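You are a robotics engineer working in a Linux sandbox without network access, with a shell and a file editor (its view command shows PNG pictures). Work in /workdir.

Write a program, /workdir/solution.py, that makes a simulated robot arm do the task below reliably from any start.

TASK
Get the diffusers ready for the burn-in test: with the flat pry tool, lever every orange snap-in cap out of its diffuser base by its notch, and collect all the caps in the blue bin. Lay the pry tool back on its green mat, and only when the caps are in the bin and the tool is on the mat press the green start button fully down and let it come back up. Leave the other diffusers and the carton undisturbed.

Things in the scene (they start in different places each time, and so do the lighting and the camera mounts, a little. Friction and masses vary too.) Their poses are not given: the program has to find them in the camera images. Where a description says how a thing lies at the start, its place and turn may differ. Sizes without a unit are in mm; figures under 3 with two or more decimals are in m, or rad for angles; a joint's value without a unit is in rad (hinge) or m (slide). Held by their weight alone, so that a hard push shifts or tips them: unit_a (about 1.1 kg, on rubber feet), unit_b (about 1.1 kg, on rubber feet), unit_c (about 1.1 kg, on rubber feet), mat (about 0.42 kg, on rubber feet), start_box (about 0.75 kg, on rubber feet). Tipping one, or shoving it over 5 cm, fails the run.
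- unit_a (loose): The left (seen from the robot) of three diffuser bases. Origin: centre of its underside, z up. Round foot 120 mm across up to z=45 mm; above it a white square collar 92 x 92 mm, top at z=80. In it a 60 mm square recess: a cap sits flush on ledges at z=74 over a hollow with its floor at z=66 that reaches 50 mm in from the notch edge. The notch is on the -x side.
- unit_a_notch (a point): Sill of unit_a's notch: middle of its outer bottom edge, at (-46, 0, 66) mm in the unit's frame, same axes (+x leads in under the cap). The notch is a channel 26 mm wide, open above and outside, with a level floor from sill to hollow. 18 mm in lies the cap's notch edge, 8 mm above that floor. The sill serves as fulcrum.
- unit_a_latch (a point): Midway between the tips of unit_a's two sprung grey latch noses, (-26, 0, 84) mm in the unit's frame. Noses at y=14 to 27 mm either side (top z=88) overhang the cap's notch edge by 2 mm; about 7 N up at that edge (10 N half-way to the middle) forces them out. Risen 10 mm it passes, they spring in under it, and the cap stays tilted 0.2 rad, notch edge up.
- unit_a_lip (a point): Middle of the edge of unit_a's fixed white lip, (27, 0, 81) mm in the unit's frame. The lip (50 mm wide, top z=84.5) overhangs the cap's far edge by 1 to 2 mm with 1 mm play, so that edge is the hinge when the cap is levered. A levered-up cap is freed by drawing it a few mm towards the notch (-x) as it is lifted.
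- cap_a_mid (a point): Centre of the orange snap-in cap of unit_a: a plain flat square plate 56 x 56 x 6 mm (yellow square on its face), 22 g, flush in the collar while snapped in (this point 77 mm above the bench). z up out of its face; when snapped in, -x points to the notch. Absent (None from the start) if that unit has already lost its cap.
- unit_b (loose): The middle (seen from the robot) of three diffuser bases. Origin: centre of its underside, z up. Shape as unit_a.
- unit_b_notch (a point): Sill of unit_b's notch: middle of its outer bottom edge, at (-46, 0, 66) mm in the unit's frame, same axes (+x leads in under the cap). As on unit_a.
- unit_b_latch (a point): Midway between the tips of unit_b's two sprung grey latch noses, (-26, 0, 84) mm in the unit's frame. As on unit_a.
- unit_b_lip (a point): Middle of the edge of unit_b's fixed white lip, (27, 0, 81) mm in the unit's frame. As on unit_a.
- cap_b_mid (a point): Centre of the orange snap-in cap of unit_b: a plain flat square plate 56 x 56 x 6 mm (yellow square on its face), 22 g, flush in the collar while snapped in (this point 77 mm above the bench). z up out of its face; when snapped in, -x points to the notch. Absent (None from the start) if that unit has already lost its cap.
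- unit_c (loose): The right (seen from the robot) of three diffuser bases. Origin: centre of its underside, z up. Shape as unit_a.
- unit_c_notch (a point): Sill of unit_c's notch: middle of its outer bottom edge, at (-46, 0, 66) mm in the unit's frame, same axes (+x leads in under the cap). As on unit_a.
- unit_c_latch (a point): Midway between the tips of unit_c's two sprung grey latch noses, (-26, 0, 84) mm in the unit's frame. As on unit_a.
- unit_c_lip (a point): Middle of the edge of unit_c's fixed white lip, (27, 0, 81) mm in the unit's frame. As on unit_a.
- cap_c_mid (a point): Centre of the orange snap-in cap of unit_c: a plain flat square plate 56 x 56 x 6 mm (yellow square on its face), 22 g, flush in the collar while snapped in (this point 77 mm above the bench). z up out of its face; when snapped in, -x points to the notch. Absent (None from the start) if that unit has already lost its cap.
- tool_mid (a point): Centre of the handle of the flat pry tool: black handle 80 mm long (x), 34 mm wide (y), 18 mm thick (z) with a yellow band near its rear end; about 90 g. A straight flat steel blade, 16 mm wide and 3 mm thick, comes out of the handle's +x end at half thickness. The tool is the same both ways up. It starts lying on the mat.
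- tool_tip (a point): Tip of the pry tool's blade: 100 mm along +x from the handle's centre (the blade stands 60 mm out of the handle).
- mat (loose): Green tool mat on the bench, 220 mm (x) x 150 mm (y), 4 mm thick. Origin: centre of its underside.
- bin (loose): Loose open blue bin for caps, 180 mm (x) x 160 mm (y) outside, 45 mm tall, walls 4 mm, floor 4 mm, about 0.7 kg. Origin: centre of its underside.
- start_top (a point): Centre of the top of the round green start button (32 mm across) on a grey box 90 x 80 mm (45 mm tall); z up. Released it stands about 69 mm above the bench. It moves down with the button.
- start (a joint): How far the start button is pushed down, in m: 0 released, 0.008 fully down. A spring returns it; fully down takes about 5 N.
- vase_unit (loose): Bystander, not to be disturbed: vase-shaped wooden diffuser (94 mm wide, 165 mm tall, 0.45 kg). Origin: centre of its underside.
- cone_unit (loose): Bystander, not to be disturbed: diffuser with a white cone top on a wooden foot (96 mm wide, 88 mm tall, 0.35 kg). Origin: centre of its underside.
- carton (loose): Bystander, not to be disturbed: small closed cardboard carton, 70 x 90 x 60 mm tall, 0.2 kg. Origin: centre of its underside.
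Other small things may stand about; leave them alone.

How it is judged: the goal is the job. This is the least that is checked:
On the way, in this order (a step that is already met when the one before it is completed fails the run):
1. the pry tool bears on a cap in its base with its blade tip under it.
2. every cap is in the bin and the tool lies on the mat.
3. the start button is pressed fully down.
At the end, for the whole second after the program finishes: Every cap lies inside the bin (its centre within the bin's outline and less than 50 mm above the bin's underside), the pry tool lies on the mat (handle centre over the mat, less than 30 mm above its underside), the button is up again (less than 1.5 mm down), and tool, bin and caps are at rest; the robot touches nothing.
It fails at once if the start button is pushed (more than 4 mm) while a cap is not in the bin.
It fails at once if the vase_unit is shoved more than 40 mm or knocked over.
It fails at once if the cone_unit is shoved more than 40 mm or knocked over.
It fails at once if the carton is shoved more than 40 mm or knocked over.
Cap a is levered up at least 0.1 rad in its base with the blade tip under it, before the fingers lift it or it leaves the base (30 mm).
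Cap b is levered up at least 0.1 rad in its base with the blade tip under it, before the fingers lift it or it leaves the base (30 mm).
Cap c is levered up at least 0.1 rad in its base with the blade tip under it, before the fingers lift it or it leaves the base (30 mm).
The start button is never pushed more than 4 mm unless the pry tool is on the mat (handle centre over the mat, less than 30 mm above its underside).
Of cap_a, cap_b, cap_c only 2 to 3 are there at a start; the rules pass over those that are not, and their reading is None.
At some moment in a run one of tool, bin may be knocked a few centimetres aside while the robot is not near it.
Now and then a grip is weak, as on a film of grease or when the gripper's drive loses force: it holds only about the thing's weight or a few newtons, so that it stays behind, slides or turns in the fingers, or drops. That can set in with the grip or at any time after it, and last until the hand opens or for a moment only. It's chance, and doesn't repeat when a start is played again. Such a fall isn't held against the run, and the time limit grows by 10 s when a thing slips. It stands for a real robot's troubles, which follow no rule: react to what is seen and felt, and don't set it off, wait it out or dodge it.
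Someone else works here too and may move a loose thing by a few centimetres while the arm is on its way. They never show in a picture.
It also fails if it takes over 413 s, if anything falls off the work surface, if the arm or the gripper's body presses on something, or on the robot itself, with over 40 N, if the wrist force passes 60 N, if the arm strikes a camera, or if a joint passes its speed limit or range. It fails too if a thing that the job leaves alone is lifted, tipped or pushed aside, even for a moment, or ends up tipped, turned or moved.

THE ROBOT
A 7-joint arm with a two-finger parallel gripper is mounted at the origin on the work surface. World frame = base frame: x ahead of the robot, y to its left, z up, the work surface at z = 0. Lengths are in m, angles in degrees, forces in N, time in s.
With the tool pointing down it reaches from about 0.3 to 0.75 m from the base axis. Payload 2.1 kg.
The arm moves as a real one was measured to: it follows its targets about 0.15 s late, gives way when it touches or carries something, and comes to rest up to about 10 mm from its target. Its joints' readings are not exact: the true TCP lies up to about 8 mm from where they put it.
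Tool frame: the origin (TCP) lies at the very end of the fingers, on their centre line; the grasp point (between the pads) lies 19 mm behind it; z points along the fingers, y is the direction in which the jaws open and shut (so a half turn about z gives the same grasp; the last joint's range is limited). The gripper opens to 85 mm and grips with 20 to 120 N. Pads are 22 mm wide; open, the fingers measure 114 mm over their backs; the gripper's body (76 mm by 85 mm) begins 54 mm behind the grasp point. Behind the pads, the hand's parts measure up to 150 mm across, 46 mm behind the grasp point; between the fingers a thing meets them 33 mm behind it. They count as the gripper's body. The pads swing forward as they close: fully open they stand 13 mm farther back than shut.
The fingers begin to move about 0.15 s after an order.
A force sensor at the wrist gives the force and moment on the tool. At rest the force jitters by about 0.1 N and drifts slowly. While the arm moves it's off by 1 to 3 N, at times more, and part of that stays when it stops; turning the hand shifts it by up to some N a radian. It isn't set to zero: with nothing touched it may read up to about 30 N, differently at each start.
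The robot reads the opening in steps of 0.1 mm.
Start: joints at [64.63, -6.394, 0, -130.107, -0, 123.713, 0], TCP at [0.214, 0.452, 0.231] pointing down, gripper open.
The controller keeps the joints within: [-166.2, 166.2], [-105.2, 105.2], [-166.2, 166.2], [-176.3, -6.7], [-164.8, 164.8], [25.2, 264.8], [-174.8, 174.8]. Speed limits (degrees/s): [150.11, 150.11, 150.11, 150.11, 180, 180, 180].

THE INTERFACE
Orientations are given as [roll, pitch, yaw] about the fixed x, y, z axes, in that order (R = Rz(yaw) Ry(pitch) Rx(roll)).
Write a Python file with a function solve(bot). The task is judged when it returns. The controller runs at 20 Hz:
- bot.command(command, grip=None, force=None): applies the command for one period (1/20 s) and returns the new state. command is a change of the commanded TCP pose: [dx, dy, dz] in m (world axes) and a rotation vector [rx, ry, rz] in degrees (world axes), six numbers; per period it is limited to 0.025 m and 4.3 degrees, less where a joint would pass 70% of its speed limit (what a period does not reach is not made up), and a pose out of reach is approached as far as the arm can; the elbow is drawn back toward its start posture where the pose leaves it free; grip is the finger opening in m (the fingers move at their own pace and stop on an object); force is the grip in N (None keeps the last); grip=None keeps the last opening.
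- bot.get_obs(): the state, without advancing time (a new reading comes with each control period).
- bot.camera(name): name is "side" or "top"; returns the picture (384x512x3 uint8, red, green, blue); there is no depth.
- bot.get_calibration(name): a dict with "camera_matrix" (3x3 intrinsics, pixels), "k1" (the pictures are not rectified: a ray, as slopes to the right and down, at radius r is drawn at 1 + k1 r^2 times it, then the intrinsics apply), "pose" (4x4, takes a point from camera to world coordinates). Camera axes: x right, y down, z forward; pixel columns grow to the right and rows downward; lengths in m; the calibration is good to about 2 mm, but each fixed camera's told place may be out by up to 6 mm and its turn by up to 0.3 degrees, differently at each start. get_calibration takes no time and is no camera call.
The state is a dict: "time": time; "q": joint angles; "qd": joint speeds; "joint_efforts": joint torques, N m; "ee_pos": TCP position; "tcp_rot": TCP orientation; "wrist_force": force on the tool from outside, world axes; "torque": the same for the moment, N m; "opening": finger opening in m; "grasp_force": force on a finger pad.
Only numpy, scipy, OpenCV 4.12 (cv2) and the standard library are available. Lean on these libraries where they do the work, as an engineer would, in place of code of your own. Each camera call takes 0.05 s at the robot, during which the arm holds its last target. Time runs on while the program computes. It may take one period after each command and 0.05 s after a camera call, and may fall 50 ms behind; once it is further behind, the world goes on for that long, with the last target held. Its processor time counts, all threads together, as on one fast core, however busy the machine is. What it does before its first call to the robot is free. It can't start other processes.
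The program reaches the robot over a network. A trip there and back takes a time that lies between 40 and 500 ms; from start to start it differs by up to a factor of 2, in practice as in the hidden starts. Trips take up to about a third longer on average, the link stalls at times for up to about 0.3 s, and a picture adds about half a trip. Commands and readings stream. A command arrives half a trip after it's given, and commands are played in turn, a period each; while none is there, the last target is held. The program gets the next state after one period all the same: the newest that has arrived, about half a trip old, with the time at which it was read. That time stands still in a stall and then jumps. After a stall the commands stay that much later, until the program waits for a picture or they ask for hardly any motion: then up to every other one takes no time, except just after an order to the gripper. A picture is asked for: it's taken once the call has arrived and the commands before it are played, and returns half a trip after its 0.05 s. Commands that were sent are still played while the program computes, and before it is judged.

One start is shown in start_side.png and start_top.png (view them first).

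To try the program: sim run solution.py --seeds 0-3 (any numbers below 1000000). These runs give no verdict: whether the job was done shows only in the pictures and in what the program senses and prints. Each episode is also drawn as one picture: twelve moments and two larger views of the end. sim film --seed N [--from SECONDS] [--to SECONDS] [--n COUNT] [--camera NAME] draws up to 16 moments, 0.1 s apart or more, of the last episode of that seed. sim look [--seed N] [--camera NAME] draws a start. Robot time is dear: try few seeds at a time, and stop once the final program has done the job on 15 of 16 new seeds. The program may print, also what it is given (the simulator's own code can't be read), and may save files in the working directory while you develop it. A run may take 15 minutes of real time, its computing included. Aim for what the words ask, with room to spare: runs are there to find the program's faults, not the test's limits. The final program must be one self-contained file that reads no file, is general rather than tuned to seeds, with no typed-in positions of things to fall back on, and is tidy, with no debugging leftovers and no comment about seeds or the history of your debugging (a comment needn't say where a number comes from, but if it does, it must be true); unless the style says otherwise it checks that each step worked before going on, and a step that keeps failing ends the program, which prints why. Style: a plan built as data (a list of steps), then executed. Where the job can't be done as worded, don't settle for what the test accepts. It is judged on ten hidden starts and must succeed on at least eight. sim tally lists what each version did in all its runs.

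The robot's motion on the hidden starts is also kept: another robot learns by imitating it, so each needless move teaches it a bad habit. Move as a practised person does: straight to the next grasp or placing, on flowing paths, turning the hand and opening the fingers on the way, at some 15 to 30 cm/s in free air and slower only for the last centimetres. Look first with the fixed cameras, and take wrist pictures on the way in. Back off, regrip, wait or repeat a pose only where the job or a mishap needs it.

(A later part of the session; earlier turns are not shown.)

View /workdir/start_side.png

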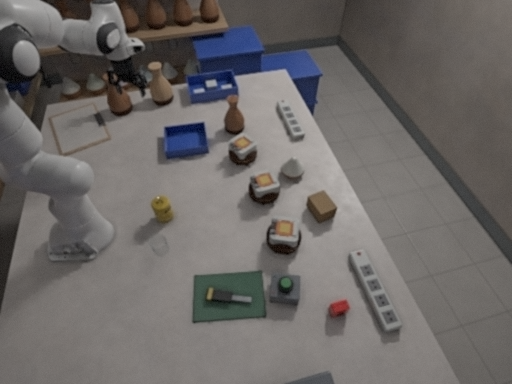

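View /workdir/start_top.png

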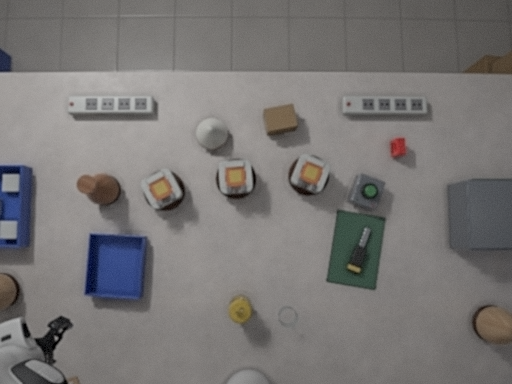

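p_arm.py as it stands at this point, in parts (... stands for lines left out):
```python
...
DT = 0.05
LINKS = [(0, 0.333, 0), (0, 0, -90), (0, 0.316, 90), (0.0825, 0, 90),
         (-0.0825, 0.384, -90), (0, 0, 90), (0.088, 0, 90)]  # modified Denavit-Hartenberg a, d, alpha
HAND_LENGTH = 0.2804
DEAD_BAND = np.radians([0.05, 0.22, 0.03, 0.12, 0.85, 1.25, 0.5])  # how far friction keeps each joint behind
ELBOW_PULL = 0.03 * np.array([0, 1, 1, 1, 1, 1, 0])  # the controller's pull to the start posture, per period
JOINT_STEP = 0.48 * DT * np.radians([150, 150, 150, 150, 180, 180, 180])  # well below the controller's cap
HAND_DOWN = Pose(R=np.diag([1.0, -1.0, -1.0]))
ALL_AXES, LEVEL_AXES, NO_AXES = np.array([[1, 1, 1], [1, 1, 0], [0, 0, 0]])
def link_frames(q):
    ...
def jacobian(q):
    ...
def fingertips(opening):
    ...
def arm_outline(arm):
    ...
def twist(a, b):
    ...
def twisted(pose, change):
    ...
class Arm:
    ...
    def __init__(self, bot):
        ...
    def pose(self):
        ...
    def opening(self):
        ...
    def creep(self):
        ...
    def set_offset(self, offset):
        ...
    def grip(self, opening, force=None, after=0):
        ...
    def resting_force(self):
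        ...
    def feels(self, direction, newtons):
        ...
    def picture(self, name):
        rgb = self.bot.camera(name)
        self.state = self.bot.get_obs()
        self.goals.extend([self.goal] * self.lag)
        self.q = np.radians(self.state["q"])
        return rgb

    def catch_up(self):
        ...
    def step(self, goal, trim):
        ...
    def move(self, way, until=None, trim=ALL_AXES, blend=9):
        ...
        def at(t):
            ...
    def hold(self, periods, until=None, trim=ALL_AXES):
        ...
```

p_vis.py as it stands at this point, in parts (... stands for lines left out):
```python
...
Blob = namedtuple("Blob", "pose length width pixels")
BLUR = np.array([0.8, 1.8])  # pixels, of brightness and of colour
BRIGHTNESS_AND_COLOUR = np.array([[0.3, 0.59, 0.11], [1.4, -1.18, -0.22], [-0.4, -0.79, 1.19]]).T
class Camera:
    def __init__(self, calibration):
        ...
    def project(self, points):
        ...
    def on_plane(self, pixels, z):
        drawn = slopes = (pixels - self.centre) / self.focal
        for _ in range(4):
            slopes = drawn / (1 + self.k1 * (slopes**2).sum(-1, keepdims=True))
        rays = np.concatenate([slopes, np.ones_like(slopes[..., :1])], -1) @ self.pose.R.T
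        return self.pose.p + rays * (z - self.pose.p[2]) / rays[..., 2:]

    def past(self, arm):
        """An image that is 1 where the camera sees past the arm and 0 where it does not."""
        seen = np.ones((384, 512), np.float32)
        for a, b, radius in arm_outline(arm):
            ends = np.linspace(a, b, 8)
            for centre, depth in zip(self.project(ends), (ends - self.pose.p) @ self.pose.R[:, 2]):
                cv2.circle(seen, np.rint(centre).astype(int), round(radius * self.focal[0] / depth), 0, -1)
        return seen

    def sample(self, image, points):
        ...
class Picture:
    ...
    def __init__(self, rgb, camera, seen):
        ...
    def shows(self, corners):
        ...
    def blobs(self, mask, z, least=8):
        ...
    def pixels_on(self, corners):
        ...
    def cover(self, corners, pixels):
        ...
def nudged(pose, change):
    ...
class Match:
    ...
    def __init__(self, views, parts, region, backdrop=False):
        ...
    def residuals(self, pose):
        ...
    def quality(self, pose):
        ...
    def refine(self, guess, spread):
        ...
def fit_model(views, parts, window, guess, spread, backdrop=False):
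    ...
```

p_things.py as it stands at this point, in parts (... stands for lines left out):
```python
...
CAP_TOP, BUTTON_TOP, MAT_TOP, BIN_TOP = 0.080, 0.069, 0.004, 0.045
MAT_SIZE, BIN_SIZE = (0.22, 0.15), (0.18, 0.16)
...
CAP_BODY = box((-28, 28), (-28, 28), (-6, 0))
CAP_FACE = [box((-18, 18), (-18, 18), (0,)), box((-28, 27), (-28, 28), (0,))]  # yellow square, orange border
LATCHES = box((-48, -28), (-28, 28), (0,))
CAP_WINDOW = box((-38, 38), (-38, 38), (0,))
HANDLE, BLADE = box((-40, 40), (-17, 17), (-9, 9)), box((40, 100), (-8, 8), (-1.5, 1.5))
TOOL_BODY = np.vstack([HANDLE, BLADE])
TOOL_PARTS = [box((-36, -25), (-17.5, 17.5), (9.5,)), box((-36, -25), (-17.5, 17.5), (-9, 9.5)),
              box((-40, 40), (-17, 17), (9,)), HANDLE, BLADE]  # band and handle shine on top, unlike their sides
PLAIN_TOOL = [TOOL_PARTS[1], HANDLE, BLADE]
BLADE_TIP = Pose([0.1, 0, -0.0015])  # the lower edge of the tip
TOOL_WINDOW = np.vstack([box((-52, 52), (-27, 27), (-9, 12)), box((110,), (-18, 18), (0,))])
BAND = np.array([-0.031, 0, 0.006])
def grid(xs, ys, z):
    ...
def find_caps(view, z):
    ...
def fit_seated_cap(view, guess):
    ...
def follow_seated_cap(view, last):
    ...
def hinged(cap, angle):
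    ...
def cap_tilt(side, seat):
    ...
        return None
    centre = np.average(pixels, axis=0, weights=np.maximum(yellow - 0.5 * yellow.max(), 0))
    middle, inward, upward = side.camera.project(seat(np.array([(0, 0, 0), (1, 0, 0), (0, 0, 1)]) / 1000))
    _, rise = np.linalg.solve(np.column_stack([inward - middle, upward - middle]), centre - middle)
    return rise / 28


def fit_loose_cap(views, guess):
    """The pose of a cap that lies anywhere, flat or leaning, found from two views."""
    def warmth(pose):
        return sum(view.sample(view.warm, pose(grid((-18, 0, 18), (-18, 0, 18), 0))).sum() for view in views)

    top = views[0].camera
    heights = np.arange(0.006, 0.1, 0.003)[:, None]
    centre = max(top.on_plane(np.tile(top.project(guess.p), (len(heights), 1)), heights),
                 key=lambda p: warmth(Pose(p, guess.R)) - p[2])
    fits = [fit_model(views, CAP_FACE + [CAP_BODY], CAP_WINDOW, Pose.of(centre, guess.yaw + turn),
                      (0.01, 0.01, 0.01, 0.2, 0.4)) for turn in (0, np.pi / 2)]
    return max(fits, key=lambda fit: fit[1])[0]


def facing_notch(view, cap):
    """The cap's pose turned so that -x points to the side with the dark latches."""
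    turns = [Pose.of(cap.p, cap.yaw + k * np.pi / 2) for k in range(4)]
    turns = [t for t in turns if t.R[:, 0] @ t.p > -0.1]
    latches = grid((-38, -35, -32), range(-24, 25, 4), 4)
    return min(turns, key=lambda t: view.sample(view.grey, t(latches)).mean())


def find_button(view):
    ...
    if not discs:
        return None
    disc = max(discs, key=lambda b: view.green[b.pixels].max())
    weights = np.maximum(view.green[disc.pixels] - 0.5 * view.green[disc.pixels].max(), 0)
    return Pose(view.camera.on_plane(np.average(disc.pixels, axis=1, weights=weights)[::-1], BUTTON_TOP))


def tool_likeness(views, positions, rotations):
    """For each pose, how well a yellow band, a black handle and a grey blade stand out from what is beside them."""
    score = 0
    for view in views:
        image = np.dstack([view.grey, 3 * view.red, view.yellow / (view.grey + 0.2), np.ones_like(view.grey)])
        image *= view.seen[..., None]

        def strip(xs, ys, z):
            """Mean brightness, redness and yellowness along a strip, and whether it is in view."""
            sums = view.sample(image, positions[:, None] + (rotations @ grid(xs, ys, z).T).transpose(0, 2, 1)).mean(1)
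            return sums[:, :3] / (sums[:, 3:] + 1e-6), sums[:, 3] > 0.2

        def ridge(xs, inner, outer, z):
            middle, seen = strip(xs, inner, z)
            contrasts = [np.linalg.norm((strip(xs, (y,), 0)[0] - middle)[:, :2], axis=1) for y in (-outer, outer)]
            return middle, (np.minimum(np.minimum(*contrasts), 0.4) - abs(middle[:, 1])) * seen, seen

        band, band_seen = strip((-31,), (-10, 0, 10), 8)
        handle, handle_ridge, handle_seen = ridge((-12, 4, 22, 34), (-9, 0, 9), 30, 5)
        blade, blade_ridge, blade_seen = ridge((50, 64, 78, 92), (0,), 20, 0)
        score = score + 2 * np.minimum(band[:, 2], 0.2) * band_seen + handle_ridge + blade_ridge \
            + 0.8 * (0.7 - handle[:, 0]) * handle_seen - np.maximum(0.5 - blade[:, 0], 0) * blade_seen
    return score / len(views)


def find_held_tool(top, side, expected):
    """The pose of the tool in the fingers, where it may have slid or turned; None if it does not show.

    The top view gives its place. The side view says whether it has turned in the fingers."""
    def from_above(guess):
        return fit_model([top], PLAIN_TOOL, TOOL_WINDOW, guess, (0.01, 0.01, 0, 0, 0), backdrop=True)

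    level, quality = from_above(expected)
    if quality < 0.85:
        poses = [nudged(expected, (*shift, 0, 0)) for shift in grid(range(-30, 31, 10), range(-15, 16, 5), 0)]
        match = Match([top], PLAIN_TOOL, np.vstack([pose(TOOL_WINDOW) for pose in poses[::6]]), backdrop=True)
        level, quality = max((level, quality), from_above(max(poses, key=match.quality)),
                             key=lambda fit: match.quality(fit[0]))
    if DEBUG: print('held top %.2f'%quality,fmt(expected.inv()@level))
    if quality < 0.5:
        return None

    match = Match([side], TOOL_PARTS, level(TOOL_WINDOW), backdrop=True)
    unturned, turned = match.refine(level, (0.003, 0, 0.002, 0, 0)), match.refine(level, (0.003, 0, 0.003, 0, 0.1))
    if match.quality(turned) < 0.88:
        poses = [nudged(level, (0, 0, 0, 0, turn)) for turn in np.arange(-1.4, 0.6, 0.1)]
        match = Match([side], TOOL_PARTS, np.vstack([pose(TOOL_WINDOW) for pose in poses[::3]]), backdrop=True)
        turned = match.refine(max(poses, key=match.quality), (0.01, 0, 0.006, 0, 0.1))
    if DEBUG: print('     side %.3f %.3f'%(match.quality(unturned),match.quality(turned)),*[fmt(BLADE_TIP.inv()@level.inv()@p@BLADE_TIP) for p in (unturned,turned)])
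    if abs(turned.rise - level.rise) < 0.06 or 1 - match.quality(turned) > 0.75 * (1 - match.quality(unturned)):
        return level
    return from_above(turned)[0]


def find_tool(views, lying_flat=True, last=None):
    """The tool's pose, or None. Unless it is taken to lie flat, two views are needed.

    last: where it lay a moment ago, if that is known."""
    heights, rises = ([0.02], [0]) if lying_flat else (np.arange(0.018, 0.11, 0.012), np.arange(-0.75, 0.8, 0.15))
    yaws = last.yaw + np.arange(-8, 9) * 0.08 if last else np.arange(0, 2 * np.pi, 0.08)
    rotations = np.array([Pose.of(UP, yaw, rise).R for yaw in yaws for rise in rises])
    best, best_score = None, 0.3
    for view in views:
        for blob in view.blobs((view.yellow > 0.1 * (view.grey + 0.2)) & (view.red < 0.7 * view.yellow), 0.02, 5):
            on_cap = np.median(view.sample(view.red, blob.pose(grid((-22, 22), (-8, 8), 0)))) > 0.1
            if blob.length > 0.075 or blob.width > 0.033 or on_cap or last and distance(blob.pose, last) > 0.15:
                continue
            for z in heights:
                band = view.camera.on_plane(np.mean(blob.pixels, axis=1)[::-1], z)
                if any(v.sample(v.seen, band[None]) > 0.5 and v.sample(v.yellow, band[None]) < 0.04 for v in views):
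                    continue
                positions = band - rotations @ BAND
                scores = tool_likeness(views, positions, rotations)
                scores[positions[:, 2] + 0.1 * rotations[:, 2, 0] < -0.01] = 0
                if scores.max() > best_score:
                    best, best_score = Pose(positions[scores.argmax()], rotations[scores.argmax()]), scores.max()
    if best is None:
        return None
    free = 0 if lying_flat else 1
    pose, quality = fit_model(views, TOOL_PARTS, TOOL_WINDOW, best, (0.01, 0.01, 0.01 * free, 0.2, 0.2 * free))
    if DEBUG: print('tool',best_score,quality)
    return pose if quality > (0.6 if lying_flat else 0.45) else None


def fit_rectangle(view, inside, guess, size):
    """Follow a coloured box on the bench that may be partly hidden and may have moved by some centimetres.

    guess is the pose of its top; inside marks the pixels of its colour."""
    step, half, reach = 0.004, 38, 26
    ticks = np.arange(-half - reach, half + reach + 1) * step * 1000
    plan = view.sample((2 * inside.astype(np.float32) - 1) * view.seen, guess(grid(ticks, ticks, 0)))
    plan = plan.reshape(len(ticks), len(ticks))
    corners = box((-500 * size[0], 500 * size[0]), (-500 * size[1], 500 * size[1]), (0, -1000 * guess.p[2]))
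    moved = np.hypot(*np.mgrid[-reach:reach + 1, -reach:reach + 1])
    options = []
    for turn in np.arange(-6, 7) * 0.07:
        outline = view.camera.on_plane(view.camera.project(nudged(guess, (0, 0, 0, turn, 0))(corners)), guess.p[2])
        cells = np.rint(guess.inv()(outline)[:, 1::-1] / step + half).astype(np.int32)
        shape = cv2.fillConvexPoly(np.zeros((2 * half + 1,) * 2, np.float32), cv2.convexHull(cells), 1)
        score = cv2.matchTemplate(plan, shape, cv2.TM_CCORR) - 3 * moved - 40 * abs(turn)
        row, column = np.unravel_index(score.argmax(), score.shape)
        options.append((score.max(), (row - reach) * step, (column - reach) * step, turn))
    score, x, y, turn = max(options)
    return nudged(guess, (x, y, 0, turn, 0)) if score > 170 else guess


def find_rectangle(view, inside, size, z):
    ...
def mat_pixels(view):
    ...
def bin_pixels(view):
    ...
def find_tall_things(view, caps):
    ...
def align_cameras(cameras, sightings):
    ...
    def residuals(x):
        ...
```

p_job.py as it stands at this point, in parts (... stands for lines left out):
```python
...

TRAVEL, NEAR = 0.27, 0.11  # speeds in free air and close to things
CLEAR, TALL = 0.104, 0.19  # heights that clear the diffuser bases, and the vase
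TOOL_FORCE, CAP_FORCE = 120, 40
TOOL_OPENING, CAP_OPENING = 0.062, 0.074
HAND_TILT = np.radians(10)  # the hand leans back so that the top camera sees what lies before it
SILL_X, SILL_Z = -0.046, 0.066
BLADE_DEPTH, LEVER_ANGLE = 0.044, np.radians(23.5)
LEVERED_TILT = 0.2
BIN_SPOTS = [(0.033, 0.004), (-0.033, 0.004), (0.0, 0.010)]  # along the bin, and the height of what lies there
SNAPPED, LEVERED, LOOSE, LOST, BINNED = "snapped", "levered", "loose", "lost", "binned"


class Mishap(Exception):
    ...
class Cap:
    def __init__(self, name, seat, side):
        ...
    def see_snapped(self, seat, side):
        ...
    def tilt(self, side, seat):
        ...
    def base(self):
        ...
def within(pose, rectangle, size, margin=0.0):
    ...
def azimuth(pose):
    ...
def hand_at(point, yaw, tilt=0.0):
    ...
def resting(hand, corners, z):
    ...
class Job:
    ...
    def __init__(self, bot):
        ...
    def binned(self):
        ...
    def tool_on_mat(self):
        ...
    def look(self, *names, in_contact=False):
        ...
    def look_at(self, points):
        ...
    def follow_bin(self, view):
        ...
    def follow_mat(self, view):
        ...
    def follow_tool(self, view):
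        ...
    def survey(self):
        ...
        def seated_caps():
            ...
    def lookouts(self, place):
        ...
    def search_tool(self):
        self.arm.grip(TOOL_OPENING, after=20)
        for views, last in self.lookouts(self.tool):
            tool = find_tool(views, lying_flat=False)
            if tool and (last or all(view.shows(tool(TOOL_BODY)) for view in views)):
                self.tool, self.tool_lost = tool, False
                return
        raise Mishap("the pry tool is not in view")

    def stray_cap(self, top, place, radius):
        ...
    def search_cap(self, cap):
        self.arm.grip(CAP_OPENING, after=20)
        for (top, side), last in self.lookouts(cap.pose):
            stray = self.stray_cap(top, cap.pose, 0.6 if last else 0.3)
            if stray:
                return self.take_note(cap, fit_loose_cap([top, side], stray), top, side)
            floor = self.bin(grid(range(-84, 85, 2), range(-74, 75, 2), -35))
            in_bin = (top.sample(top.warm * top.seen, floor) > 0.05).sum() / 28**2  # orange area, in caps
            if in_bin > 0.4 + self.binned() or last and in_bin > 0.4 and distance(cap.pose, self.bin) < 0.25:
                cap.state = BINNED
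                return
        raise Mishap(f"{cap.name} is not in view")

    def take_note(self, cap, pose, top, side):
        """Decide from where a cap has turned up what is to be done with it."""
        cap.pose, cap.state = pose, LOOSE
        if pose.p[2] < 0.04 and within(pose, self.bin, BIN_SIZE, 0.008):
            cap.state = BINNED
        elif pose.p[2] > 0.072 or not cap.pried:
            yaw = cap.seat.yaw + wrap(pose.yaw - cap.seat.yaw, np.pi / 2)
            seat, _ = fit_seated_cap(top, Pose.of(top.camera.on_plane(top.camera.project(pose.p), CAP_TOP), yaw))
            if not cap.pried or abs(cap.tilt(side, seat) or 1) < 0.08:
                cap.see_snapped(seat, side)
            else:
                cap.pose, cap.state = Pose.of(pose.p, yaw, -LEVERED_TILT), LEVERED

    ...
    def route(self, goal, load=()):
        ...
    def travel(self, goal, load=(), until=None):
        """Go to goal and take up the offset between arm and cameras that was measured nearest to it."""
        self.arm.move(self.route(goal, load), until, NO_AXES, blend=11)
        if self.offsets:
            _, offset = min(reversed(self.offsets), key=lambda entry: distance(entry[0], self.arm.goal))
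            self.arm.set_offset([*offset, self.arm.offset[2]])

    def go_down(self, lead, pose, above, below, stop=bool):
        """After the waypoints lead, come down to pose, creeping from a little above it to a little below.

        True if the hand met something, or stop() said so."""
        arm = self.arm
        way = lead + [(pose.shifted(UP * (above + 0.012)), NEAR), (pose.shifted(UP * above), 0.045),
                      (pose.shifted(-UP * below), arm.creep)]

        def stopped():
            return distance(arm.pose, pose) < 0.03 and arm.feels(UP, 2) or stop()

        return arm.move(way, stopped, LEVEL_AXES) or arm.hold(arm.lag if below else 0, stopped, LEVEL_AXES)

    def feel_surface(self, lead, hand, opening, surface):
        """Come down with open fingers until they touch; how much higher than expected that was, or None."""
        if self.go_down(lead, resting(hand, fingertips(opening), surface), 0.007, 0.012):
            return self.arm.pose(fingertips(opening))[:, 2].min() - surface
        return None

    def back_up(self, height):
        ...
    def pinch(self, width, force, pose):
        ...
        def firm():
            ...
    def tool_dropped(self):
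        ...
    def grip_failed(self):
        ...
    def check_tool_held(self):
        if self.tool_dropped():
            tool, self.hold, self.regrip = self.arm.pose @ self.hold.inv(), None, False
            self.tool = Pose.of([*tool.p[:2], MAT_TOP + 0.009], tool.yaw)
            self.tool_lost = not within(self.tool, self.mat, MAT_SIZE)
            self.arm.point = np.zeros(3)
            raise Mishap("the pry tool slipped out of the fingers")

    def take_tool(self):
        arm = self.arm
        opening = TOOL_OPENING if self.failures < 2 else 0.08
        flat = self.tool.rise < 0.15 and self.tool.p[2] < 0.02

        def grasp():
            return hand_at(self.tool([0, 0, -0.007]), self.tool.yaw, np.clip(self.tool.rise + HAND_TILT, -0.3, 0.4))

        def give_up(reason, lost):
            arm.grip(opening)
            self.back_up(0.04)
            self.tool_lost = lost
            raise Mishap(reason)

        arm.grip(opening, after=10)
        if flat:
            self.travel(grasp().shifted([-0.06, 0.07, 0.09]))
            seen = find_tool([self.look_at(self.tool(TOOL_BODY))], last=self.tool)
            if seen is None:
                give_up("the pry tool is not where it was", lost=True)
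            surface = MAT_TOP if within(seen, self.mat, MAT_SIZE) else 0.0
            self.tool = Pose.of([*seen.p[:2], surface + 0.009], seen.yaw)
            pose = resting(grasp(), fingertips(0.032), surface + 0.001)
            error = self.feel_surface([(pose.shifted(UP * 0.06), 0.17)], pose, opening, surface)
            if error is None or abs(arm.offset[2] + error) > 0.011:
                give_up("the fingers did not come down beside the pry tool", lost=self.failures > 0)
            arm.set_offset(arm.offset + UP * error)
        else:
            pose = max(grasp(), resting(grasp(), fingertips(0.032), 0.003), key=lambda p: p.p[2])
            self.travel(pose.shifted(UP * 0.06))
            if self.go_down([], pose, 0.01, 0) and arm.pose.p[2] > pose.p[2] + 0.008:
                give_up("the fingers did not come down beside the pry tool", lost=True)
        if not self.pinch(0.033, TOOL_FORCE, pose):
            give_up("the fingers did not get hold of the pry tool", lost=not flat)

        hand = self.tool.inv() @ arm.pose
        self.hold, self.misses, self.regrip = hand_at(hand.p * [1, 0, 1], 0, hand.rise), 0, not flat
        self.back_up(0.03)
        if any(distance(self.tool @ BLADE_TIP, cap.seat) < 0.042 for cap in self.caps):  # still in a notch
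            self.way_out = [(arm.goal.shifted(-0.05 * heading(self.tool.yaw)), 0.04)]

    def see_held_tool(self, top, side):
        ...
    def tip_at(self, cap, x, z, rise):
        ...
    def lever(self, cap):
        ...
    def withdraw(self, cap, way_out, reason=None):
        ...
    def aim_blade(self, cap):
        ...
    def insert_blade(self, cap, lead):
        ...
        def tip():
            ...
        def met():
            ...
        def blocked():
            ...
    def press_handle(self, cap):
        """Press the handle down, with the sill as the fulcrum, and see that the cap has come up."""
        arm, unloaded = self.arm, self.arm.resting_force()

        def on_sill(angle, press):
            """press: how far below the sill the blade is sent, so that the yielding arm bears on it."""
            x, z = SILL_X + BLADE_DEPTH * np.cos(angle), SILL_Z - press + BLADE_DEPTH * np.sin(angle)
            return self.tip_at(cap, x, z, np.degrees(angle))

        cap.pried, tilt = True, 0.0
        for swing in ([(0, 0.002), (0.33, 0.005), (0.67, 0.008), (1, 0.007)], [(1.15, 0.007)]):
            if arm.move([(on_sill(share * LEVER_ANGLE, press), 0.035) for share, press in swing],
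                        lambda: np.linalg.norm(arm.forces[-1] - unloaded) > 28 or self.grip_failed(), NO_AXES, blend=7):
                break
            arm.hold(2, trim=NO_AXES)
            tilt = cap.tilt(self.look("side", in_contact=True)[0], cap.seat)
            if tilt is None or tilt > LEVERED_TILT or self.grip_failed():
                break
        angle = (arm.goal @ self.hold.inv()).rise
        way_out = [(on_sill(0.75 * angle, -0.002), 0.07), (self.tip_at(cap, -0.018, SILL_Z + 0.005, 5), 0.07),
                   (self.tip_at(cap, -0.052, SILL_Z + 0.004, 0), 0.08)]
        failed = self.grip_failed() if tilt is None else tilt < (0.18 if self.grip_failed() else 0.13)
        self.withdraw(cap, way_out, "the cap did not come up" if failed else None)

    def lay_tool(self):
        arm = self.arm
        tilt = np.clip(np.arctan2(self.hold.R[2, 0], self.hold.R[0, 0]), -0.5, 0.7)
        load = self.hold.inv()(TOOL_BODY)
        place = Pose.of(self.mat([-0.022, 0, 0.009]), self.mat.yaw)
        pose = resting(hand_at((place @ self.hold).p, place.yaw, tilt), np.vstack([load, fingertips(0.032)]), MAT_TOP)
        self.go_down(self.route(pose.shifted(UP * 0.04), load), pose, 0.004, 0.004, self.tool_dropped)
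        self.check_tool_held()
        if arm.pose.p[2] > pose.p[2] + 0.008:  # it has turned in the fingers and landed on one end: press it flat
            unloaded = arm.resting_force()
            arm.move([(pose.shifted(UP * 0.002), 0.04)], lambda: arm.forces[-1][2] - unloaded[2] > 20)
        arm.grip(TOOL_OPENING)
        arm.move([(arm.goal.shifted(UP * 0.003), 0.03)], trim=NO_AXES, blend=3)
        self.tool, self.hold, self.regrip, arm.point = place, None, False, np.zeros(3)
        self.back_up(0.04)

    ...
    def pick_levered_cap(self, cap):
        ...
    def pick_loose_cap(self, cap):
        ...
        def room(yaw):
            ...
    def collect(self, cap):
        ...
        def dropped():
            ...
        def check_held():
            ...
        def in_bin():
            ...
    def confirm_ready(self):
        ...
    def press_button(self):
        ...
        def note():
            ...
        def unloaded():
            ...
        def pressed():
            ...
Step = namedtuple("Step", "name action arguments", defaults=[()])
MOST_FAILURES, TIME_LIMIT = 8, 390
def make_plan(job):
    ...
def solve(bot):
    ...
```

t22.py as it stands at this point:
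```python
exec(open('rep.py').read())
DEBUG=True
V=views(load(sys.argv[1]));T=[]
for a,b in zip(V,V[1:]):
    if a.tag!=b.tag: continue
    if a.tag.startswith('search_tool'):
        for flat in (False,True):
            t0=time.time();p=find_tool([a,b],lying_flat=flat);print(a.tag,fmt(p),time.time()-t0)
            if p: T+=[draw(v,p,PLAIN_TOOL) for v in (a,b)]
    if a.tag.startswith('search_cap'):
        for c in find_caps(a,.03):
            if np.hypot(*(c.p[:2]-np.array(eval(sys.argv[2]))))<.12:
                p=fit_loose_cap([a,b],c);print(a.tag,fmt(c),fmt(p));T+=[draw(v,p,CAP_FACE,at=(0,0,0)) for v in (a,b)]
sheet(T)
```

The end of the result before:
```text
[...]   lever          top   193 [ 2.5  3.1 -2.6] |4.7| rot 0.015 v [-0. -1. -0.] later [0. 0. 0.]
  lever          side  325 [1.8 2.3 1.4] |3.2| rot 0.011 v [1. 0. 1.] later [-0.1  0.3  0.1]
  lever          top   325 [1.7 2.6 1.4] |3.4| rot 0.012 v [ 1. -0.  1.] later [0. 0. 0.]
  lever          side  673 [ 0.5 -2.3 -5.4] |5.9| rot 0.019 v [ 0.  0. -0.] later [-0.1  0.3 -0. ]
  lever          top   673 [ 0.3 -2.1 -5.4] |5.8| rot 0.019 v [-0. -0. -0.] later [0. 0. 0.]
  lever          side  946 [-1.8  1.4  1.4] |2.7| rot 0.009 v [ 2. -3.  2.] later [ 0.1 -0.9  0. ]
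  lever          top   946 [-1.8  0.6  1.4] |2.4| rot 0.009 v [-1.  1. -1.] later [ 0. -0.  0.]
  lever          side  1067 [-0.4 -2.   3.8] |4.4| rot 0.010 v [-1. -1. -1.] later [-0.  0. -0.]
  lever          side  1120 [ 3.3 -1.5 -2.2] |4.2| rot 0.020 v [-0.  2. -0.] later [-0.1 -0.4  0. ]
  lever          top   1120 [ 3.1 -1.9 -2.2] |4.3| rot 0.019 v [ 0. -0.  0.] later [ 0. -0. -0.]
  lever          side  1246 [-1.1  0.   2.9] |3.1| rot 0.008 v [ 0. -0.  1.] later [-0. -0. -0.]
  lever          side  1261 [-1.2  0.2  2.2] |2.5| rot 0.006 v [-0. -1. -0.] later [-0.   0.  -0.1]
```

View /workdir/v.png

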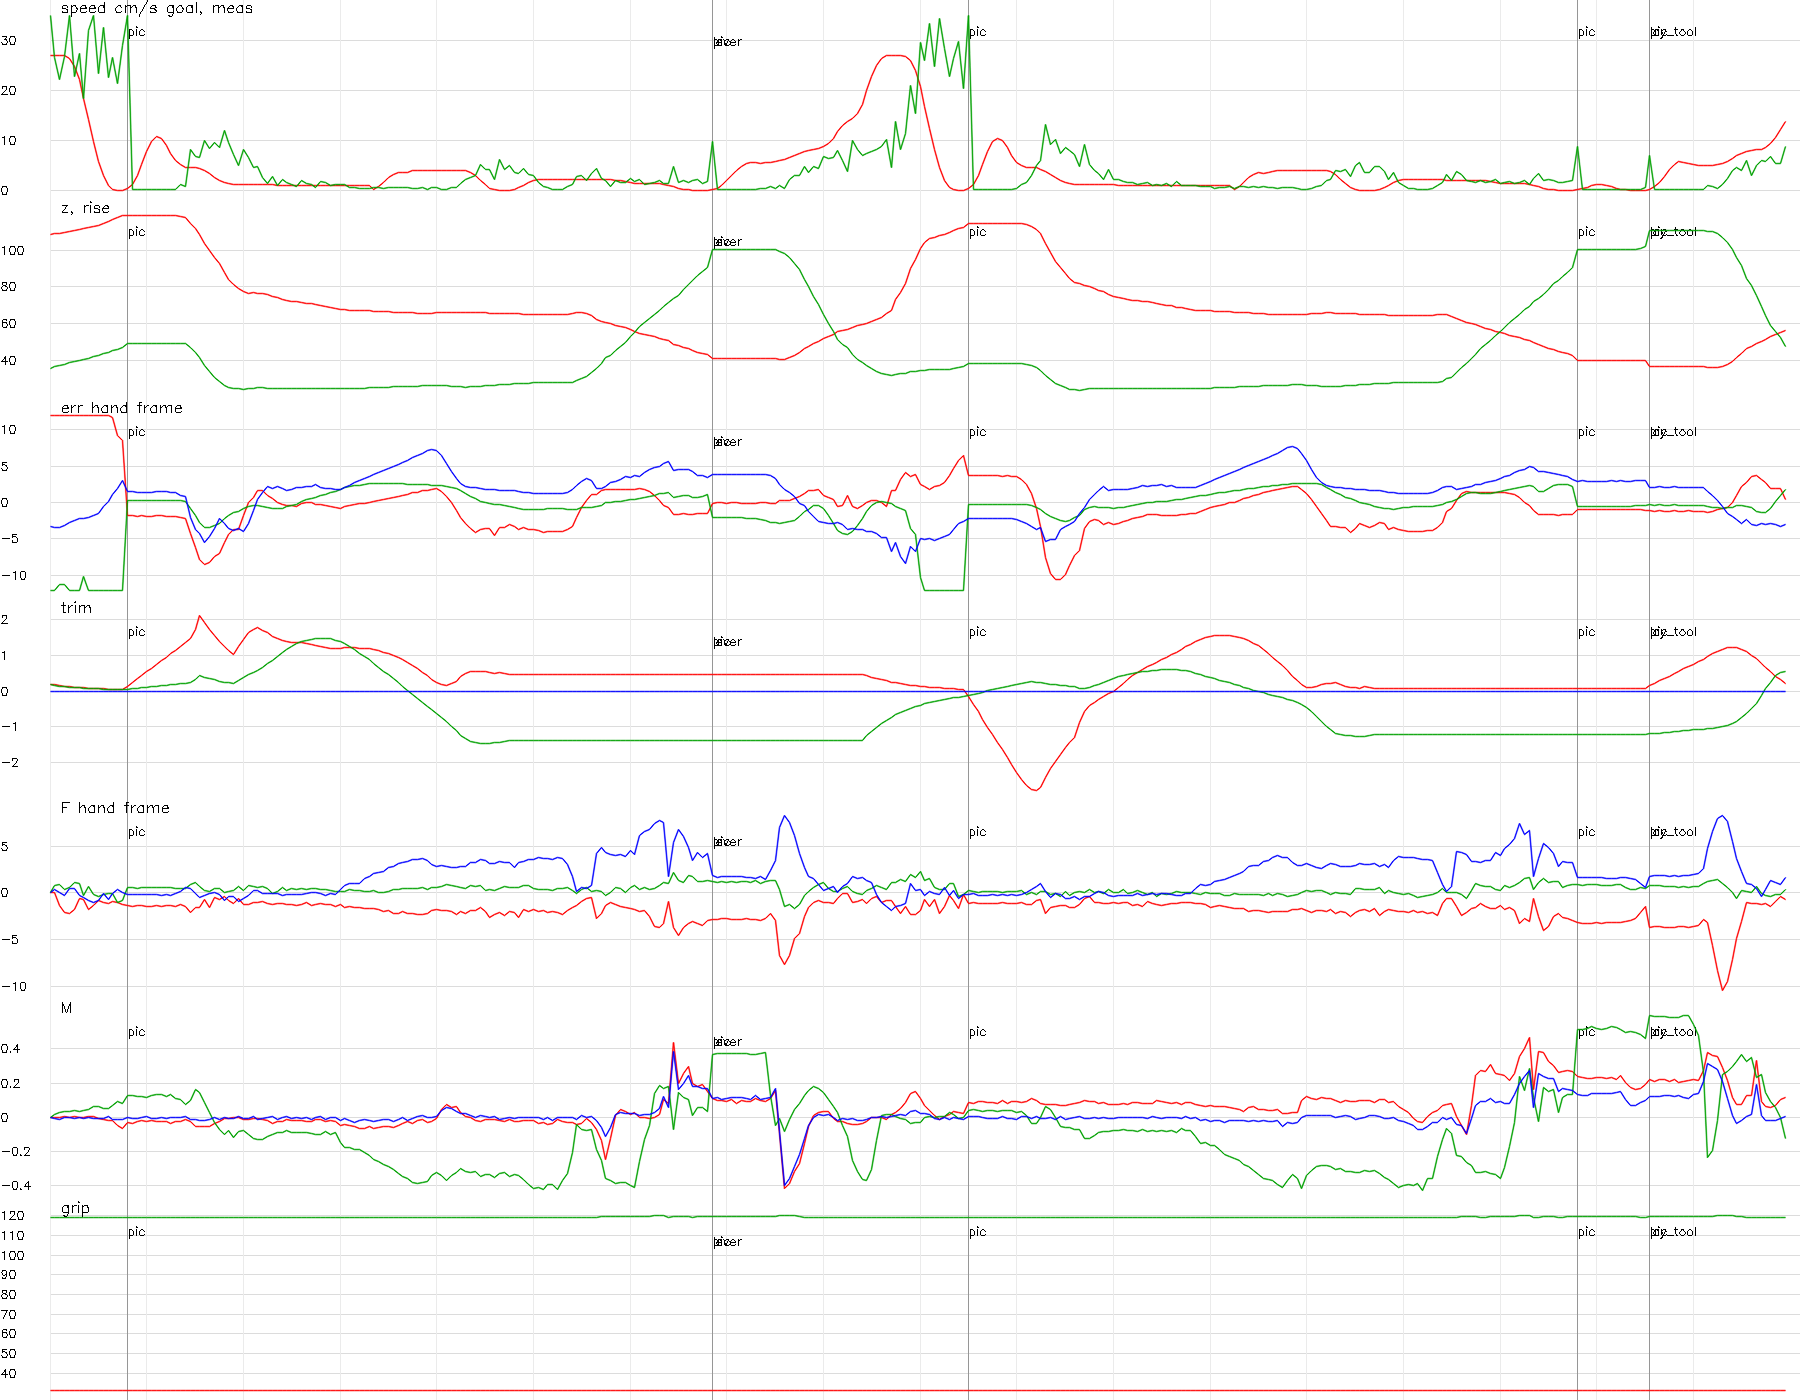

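```bash
cd /workdir && python3 - <<'E'
import re
s=open('p_arm.py').read()
s=s.replace('''        self.goals.extend([self.goal] * self.lag)
        self.q =''','''        self.goals.extend([self.goal] * self.lag)
        self.forces.extend([self.state["wrist_force"]] * len(self.forces))
        self.q =''')
open('p_arm.py','w').write(s)

s=open('p_vis.py').read()
s=s.replace('''    def past(self, arm):''','''    def sight_line(self, point, heights):
        """The points at these heights that the camera cannot tell from the given one."""
        ray = point - self.pose.p
        return self.pose.p + np.outer(np.subtract(heights, self.pose.p[2]) / ray[2], ray)

    def past(self, arm):''')
open('p_vis.py','w').write(s)

s=open('p_things.py').read()
a=s.index("def fit_loose_cap");b=s.index("def facing_notch")
s=s[:a]+'''def fit_loose_cap(top, side, guess):
    """The pose of a cap that lies anywhere; it is taken to be on the bench unless the side view shows it higher."""
    centres = top.camera.sight_line(guess.p, np.arange(0.006, 0.1, 0.003))
    face = grid((-14, 0, 14), (-14, 0, 14), 0) @ guess.R.T
    warmth = np.percentile(side.sample(side.warm, centres[:, None] + face), 25, axis=1)
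    centre = centres[np.argmax(warmth - centres[:, 2])]
    views, free = ([top, side], 0.01) if warmth.max() > 0.12 else ([top], 0)
    fits = [fit_model(views, CAP_FACE + [CAP_BODY], CAP_WINDOW, Pose.of(centre, guess.yaw + turn),
                      (0.01, 0.01, free, 0.2, 0.4)) for turn in (0, np.pi / 2)]
    return max(fits, key=lambda fit: fit[1])[0]


'''+s[b:]
a=s.index("def tool_likeness");b=s.index("def find_held_tool")
s=s[:a]+'''def tool_likeness(view, positions, rotations):
    """For each pose, how well a yellow band, a black handle and a grey blade stand out from what is beside them."""
    image = np.dstack([view.grey, 3 * view.red, view.yellow / (view.grey + 0.2), np.ones_like(view.grey)])
    image *= view.seen[..., None]

    def strip(xs, ys, z):
        """Mean brightness, redness and yellowness along a strip, and whether it is in view."""
        sums = view.sample(image, positions[:, None] + (rotations @ grid(xs, ys, z).T).transpose(0, 2, 1)).mean(1)
        return sums[:, :3] / (sums[:, 3:] + 1e-6), sums[:, 3] > 0.2

    def ridge(xs, inner, outer, z):
        middle, seen = strip(xs, inner, z)
        contrasts = [np.linalg.norm((strip(xs, (y,), 0)[0] - middle)[:, :2], axis=1) for y in (-outer, outer)]
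        return middle, (np.minimum(np.minimum(*contrasts), 0.4) - abs(middle[:, 1])) * seen, seen

    band, band_seen = strip((-31,), (-10, 0, 10), 8)
    handle, handle_ridge, handle_seen = ridge((-12, 4, 22, 34), (-9, 0, 9), 30, 5)
    blade, blade_ridge, blade_seen = ridge((50, 64, 78, 92), (0,), 20, 0)
    return 2 * np.minimum(band[:, 2], 0.2) * band_seen + handle_ridge + blade_ridge \\
        + 0.8 * (0.7 - handle[:, 0]) * handle_seen - np.maximum(0.5 - blade[:, 0], 0) * blade_seen


def find_tool(view, last=None, least_quality=0.6):
    """The tool's pose if it lies flat, or None. last: where it lay a moment ago, if that is known."""
    yaws = last.yaw + np.arange(-8, 9) * 0.08 if last else np.arange(0, 2 * np.pi, 0.08)
    rotations = np.array([Pose.of(UP, yaw).R for yaw in yaws])
    best, best_score = None, 0.3
    for blob in view.blobs((view.yellow > 0.1 * (view.grey + 0.2)) & (view.red < 0.7 * view.yellow), 0.02, 5):
        on_cap = np.median(view.sample(view.red, blob.pose(grid((-22, 22), (-8, 8), 0)))) > 0.1
        if blob.length > 0.075 or blob.width > 0.033 or on_cap or last and distance(blob.pose, last) > 0.15:
            continue
        positions = view.camera.on_plane(np.mean(blob.pixels, axis=1)[::-1], 0.02) - rotations @ BAND
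        scores = tool_likeness(view, positions, rotations)
        if scores.max() > best_score:
            best, best_score = Pose(positions[scores.argmax()], rotations[scores.argmax()]), scores.max()
    if best is None:
        return None
    pose, quality = fit_model([view], TOOL_PARTS, TOOL_WINDOW, best, (0.01, 0.01, 0, 0.2, 0))
    return pose if quality > least_quality else None


def find_fallen_tool(top, side):
    """The tool's pose however it lies or leans, or None: place and heading from above, heights from the side."""
    flat = find_tool(top, least_quality=0.4)
    if flat is None:
        return None
    bands = top.camera.sight_line(flat(BAND), np.arange(0.015, 0.11, 0.003))
    yellow = side.sample((side.yellow - side.red) * side.seen, bands)
    band = bands[np.argmax(yellow - 0.3 * bands[:, 2])]
    turns = [Pose.of(UP, flat.yaw, rise).R for rise in np.arange(-0.7, 0.75, 0.1)]
    poses = [Pose(band - turn @ BAND, turn) for turn in turns]
    poses = [pose for pose in poses if 0.003 < pose(BLADE_TIP.p)[2] < 0.11]
    match = Match([top, side], TOOL_PARTS, np.vstack([pose(TOOL_WINDOW) for pose in poses]))
    return match.refine(max(poses, key=match.quality), (0.003, 0.003, 0, 0.05, 0))


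'''+s[b:]
a=s.index("def find_tool(views");b=s.index("def fit_rectangle")
s=s[:a]+s[b:]
open('p_things.py','w').write(s)

s=open('p_job.py').read()
s=s.replace("find_tool(views, lying_flat=False)","find_fallen_tool(*views)")
s=s.replace("find_tool([self.look_at(self.tool(TOOL_BODY))],","find_tool(self.look_at(self.tool(TOOL_BODY)),")
s=re.sub(r"find_tool\(\[(\w+)\]",r"find_tool(\1",s)
s=s.replace("fit_loose_cap([top, side], stray)","fit_loose_cap(top, side, stray)")
s=s.replace("Pose.of(top.camera.on_plane(top.camera.project(pose.p), CAP_TOP), yaw)","Pose.of(top.camera.sight_line(pose.p, CAP_TOP)[0], yaw)")
s=s.replace("np.radians(23.5)","np.radians(22)").replace("[(1.15, 0.007)]","[(1.2, 0.007)]").replace("tilt > LEVERED_TILT or","tilt > 0.16 or").replace("else 0.13)","else 0.12)")
s=s.replace('''    def go_down(self, lead, pose, above, below, stop=bool):''','''    def go_down(self, lead, pose, above, below, speed=NEAR, stop=bool):''')
s=s.replace("(pose.shifted(UP * (above + 0.012)), NEAR), (pose.shifted(UP * above), 0.045),","(pose.shifted(UP * (above + 0.012)), speed), (pose.shifted(UP * above), min(speed, 0.045)),")
s=s.replace("def feel_surface(self, lead, hand, opening, surface):","def feel_surface(self, lead, hand, opening, surface, speed):")
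s=s.replace("surface), 0.007, 0.012):","surface), 0.007, 0.012, speed):")
s=s.replace("0.004, 0.004, self.tool_dropped)","0.004, 0.004, stop=self.tool_dropped)")
s=s.replace('''    def feel_surface(''','''    def grope(self, hand, opening, height):
        """Come down on a fallen thing, slowly, as it may lie close to others; the pose to pinch it at, or None.

        height: how low the fingertips are to go; at the bench's level they feel for it."""
        arm, shut = self.arm, fingertips(opening - 0.025)
        lead = self.route(resting(hand, shut, max(CLEAR, height + 0.04)))
        if height <= MAT_TOP:
            error = self.feel_surface(lead, hand, opening, height, 4 * arm.creep) or 0.0
        else:
            pose = resting(hand, shut, height)
            error = arm.pose.p[2] - pose.p[2] if self.go_down(lead, pose, 0.002, 0, 4 * arm.creep) else 0.0
        return resting(hand, shut, height + error) if error < 0.012 else None

    def feel_surface(''')
open('p_job.py','w').write(s)
E
grep -n "def take_tool" -A48 p_job.py | head -5; sed -i 's/for flat in (False,True):/for flat in (0,):/; s/find_tool(\[a,b\],lying_flat=flat)/find_fallen_tool(a,b)/; s/fit_loose_cap(\[a,b\],c)/fit_loose_cap(a,b,c)/' t22.py
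cat > t28.py <<'E'
exec(open('rep.py').read())
T=[]
for f in sys.argv[1:]:
  V=views(load(f));n=0
  for a,b in zip(V,V[1:]):
    if a.tag!=b.tag: continue
    if a.tag.startswith('search_tool') or a.tag.startswith('survey'):
        t0=time.time();p=find_fallen_tool(a,b);print(f,a.tag,fmt(p),time.time()-t0)
        if p and 'search' in a.tag: T+=[draw(v,p,PLAIN_TOOL) for v in (a,b)]
    if a.tag.startswith('search_cap') and n<2:
        n+=1
        for c in find_caps(a,.03): print('  ',a.tag,fmt(c),fmt(fit_loose_cap(a,b,c)))
sheet(T)
E
python3 t28.py logs/r_8272.pkl logs/r_1118.pkl logs/r_87728.pkl logs/r_18240.pkl
```

View /workdir/v2.png

```text
299:    def take_tool(self):
300-        arm = self.arm
301-        opening = TOOL_OPENING if self.failures < 2 else 0.08
302-        flat = self.tool.rise < 0.15 and self.tool.p[2] < 0.02
303-
logs/r_8272.pkl survey 2 (368.6 410.8 24.0 | -24.0 -0.0) 0.40613508224487305
logs/r_8272.pkl search_tool 362 (460.3 204.9 30.0 | -1.3 -0.0) 0.2773890495300293
logs/r_8272.pkl search_tool 526 (389.5 214.3 12.1 | 27.3 5.7) 0.18525099754333496
   search_cap 779 (662.9 75.3 30.0 | 64.4 0.0) (666.6 77.7 6.0 | 156.0 -5.6)
   search_cap 779 (666.5 -16.0 30.0 | 79.6 0.0) (658.2 -15.6 79.8 | 170.2 1.9)
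   search_cap 779 (569.5 -249.0 30.0 | 59.8 0.0) (565.3 -238.9 79.4 | 151.1 7.6)
   search_cap 1520 (663.5 75.0 30.0 | 64.4 0.0) (660.8 75.3 41.9 | 157.1 -3.4)
   search_cap 1520 (667.0 -16.4 30.0 | 79.7 0.0) (657.5 -16.2 85.1 | 171.6 9.0)
   search_cap 1520 (569.2 -251.0 30.0 | 59.9 0.0) (563.9 -239.5 83.6 | 151.9 11.4)
logs/r_1118.pkl survey 2 (422.3 400.5 12.0 | 4.1 -0.0) 0.17574715614318848
logs/r_1118.pkl search_tool 364 (448.2 119.7 9.0 | 2.8 -0.0) 0.28363561630249023
   search_cap 1325 (645.5 10.7 30.0 | 77.0 0.0) (636.6 9.3 87.0 | 168.1 13.3)
   search_cap 1325 (637.9 -243.8 30.0 | 77.0 0.0) (629.2 -233.5 86.6 | 168.3 10.9)
   search_cap 1325 (500.9 -45.2 30.0 | 178.5 0.0) (500.9 -46.8 5.5 | -93.0 -0.2)
logs/r_87728.pkl survey 2 (429.0 393.2 18.0 | -3.7 -0.0) 0.3119666576385498
logs/r_87728.pkl search_tool 221 (472.1 175.9 12.1 | -55.3 5.7) 0.20338106155395508
   search_cap 998 (646.8 228.2 30.0 | 106.1 0.0) (637.8 217.9 86.4 | -162.8 -0.2)
   search_cap 998 (625.6 -275.9 30.0 | 77.2 0.0) (617.0 -262.6 85.6 | 170.4 10.0)
logs/r_18240.pkl survey 2 (352.0 -403.7 9.0 | 0.2 -0.0) 0.1574394702911377
   search_cap 1758 (675.0 86.1 30.0 | 102.8 0.0) (664.6 81.6 86.0 | -165.9 7.5)
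   search_cap 1758 (527.2 -104.9 30.0 | 133.4 0.0) (528.5 -106.8 5.3 | -140.1 0.8)
```

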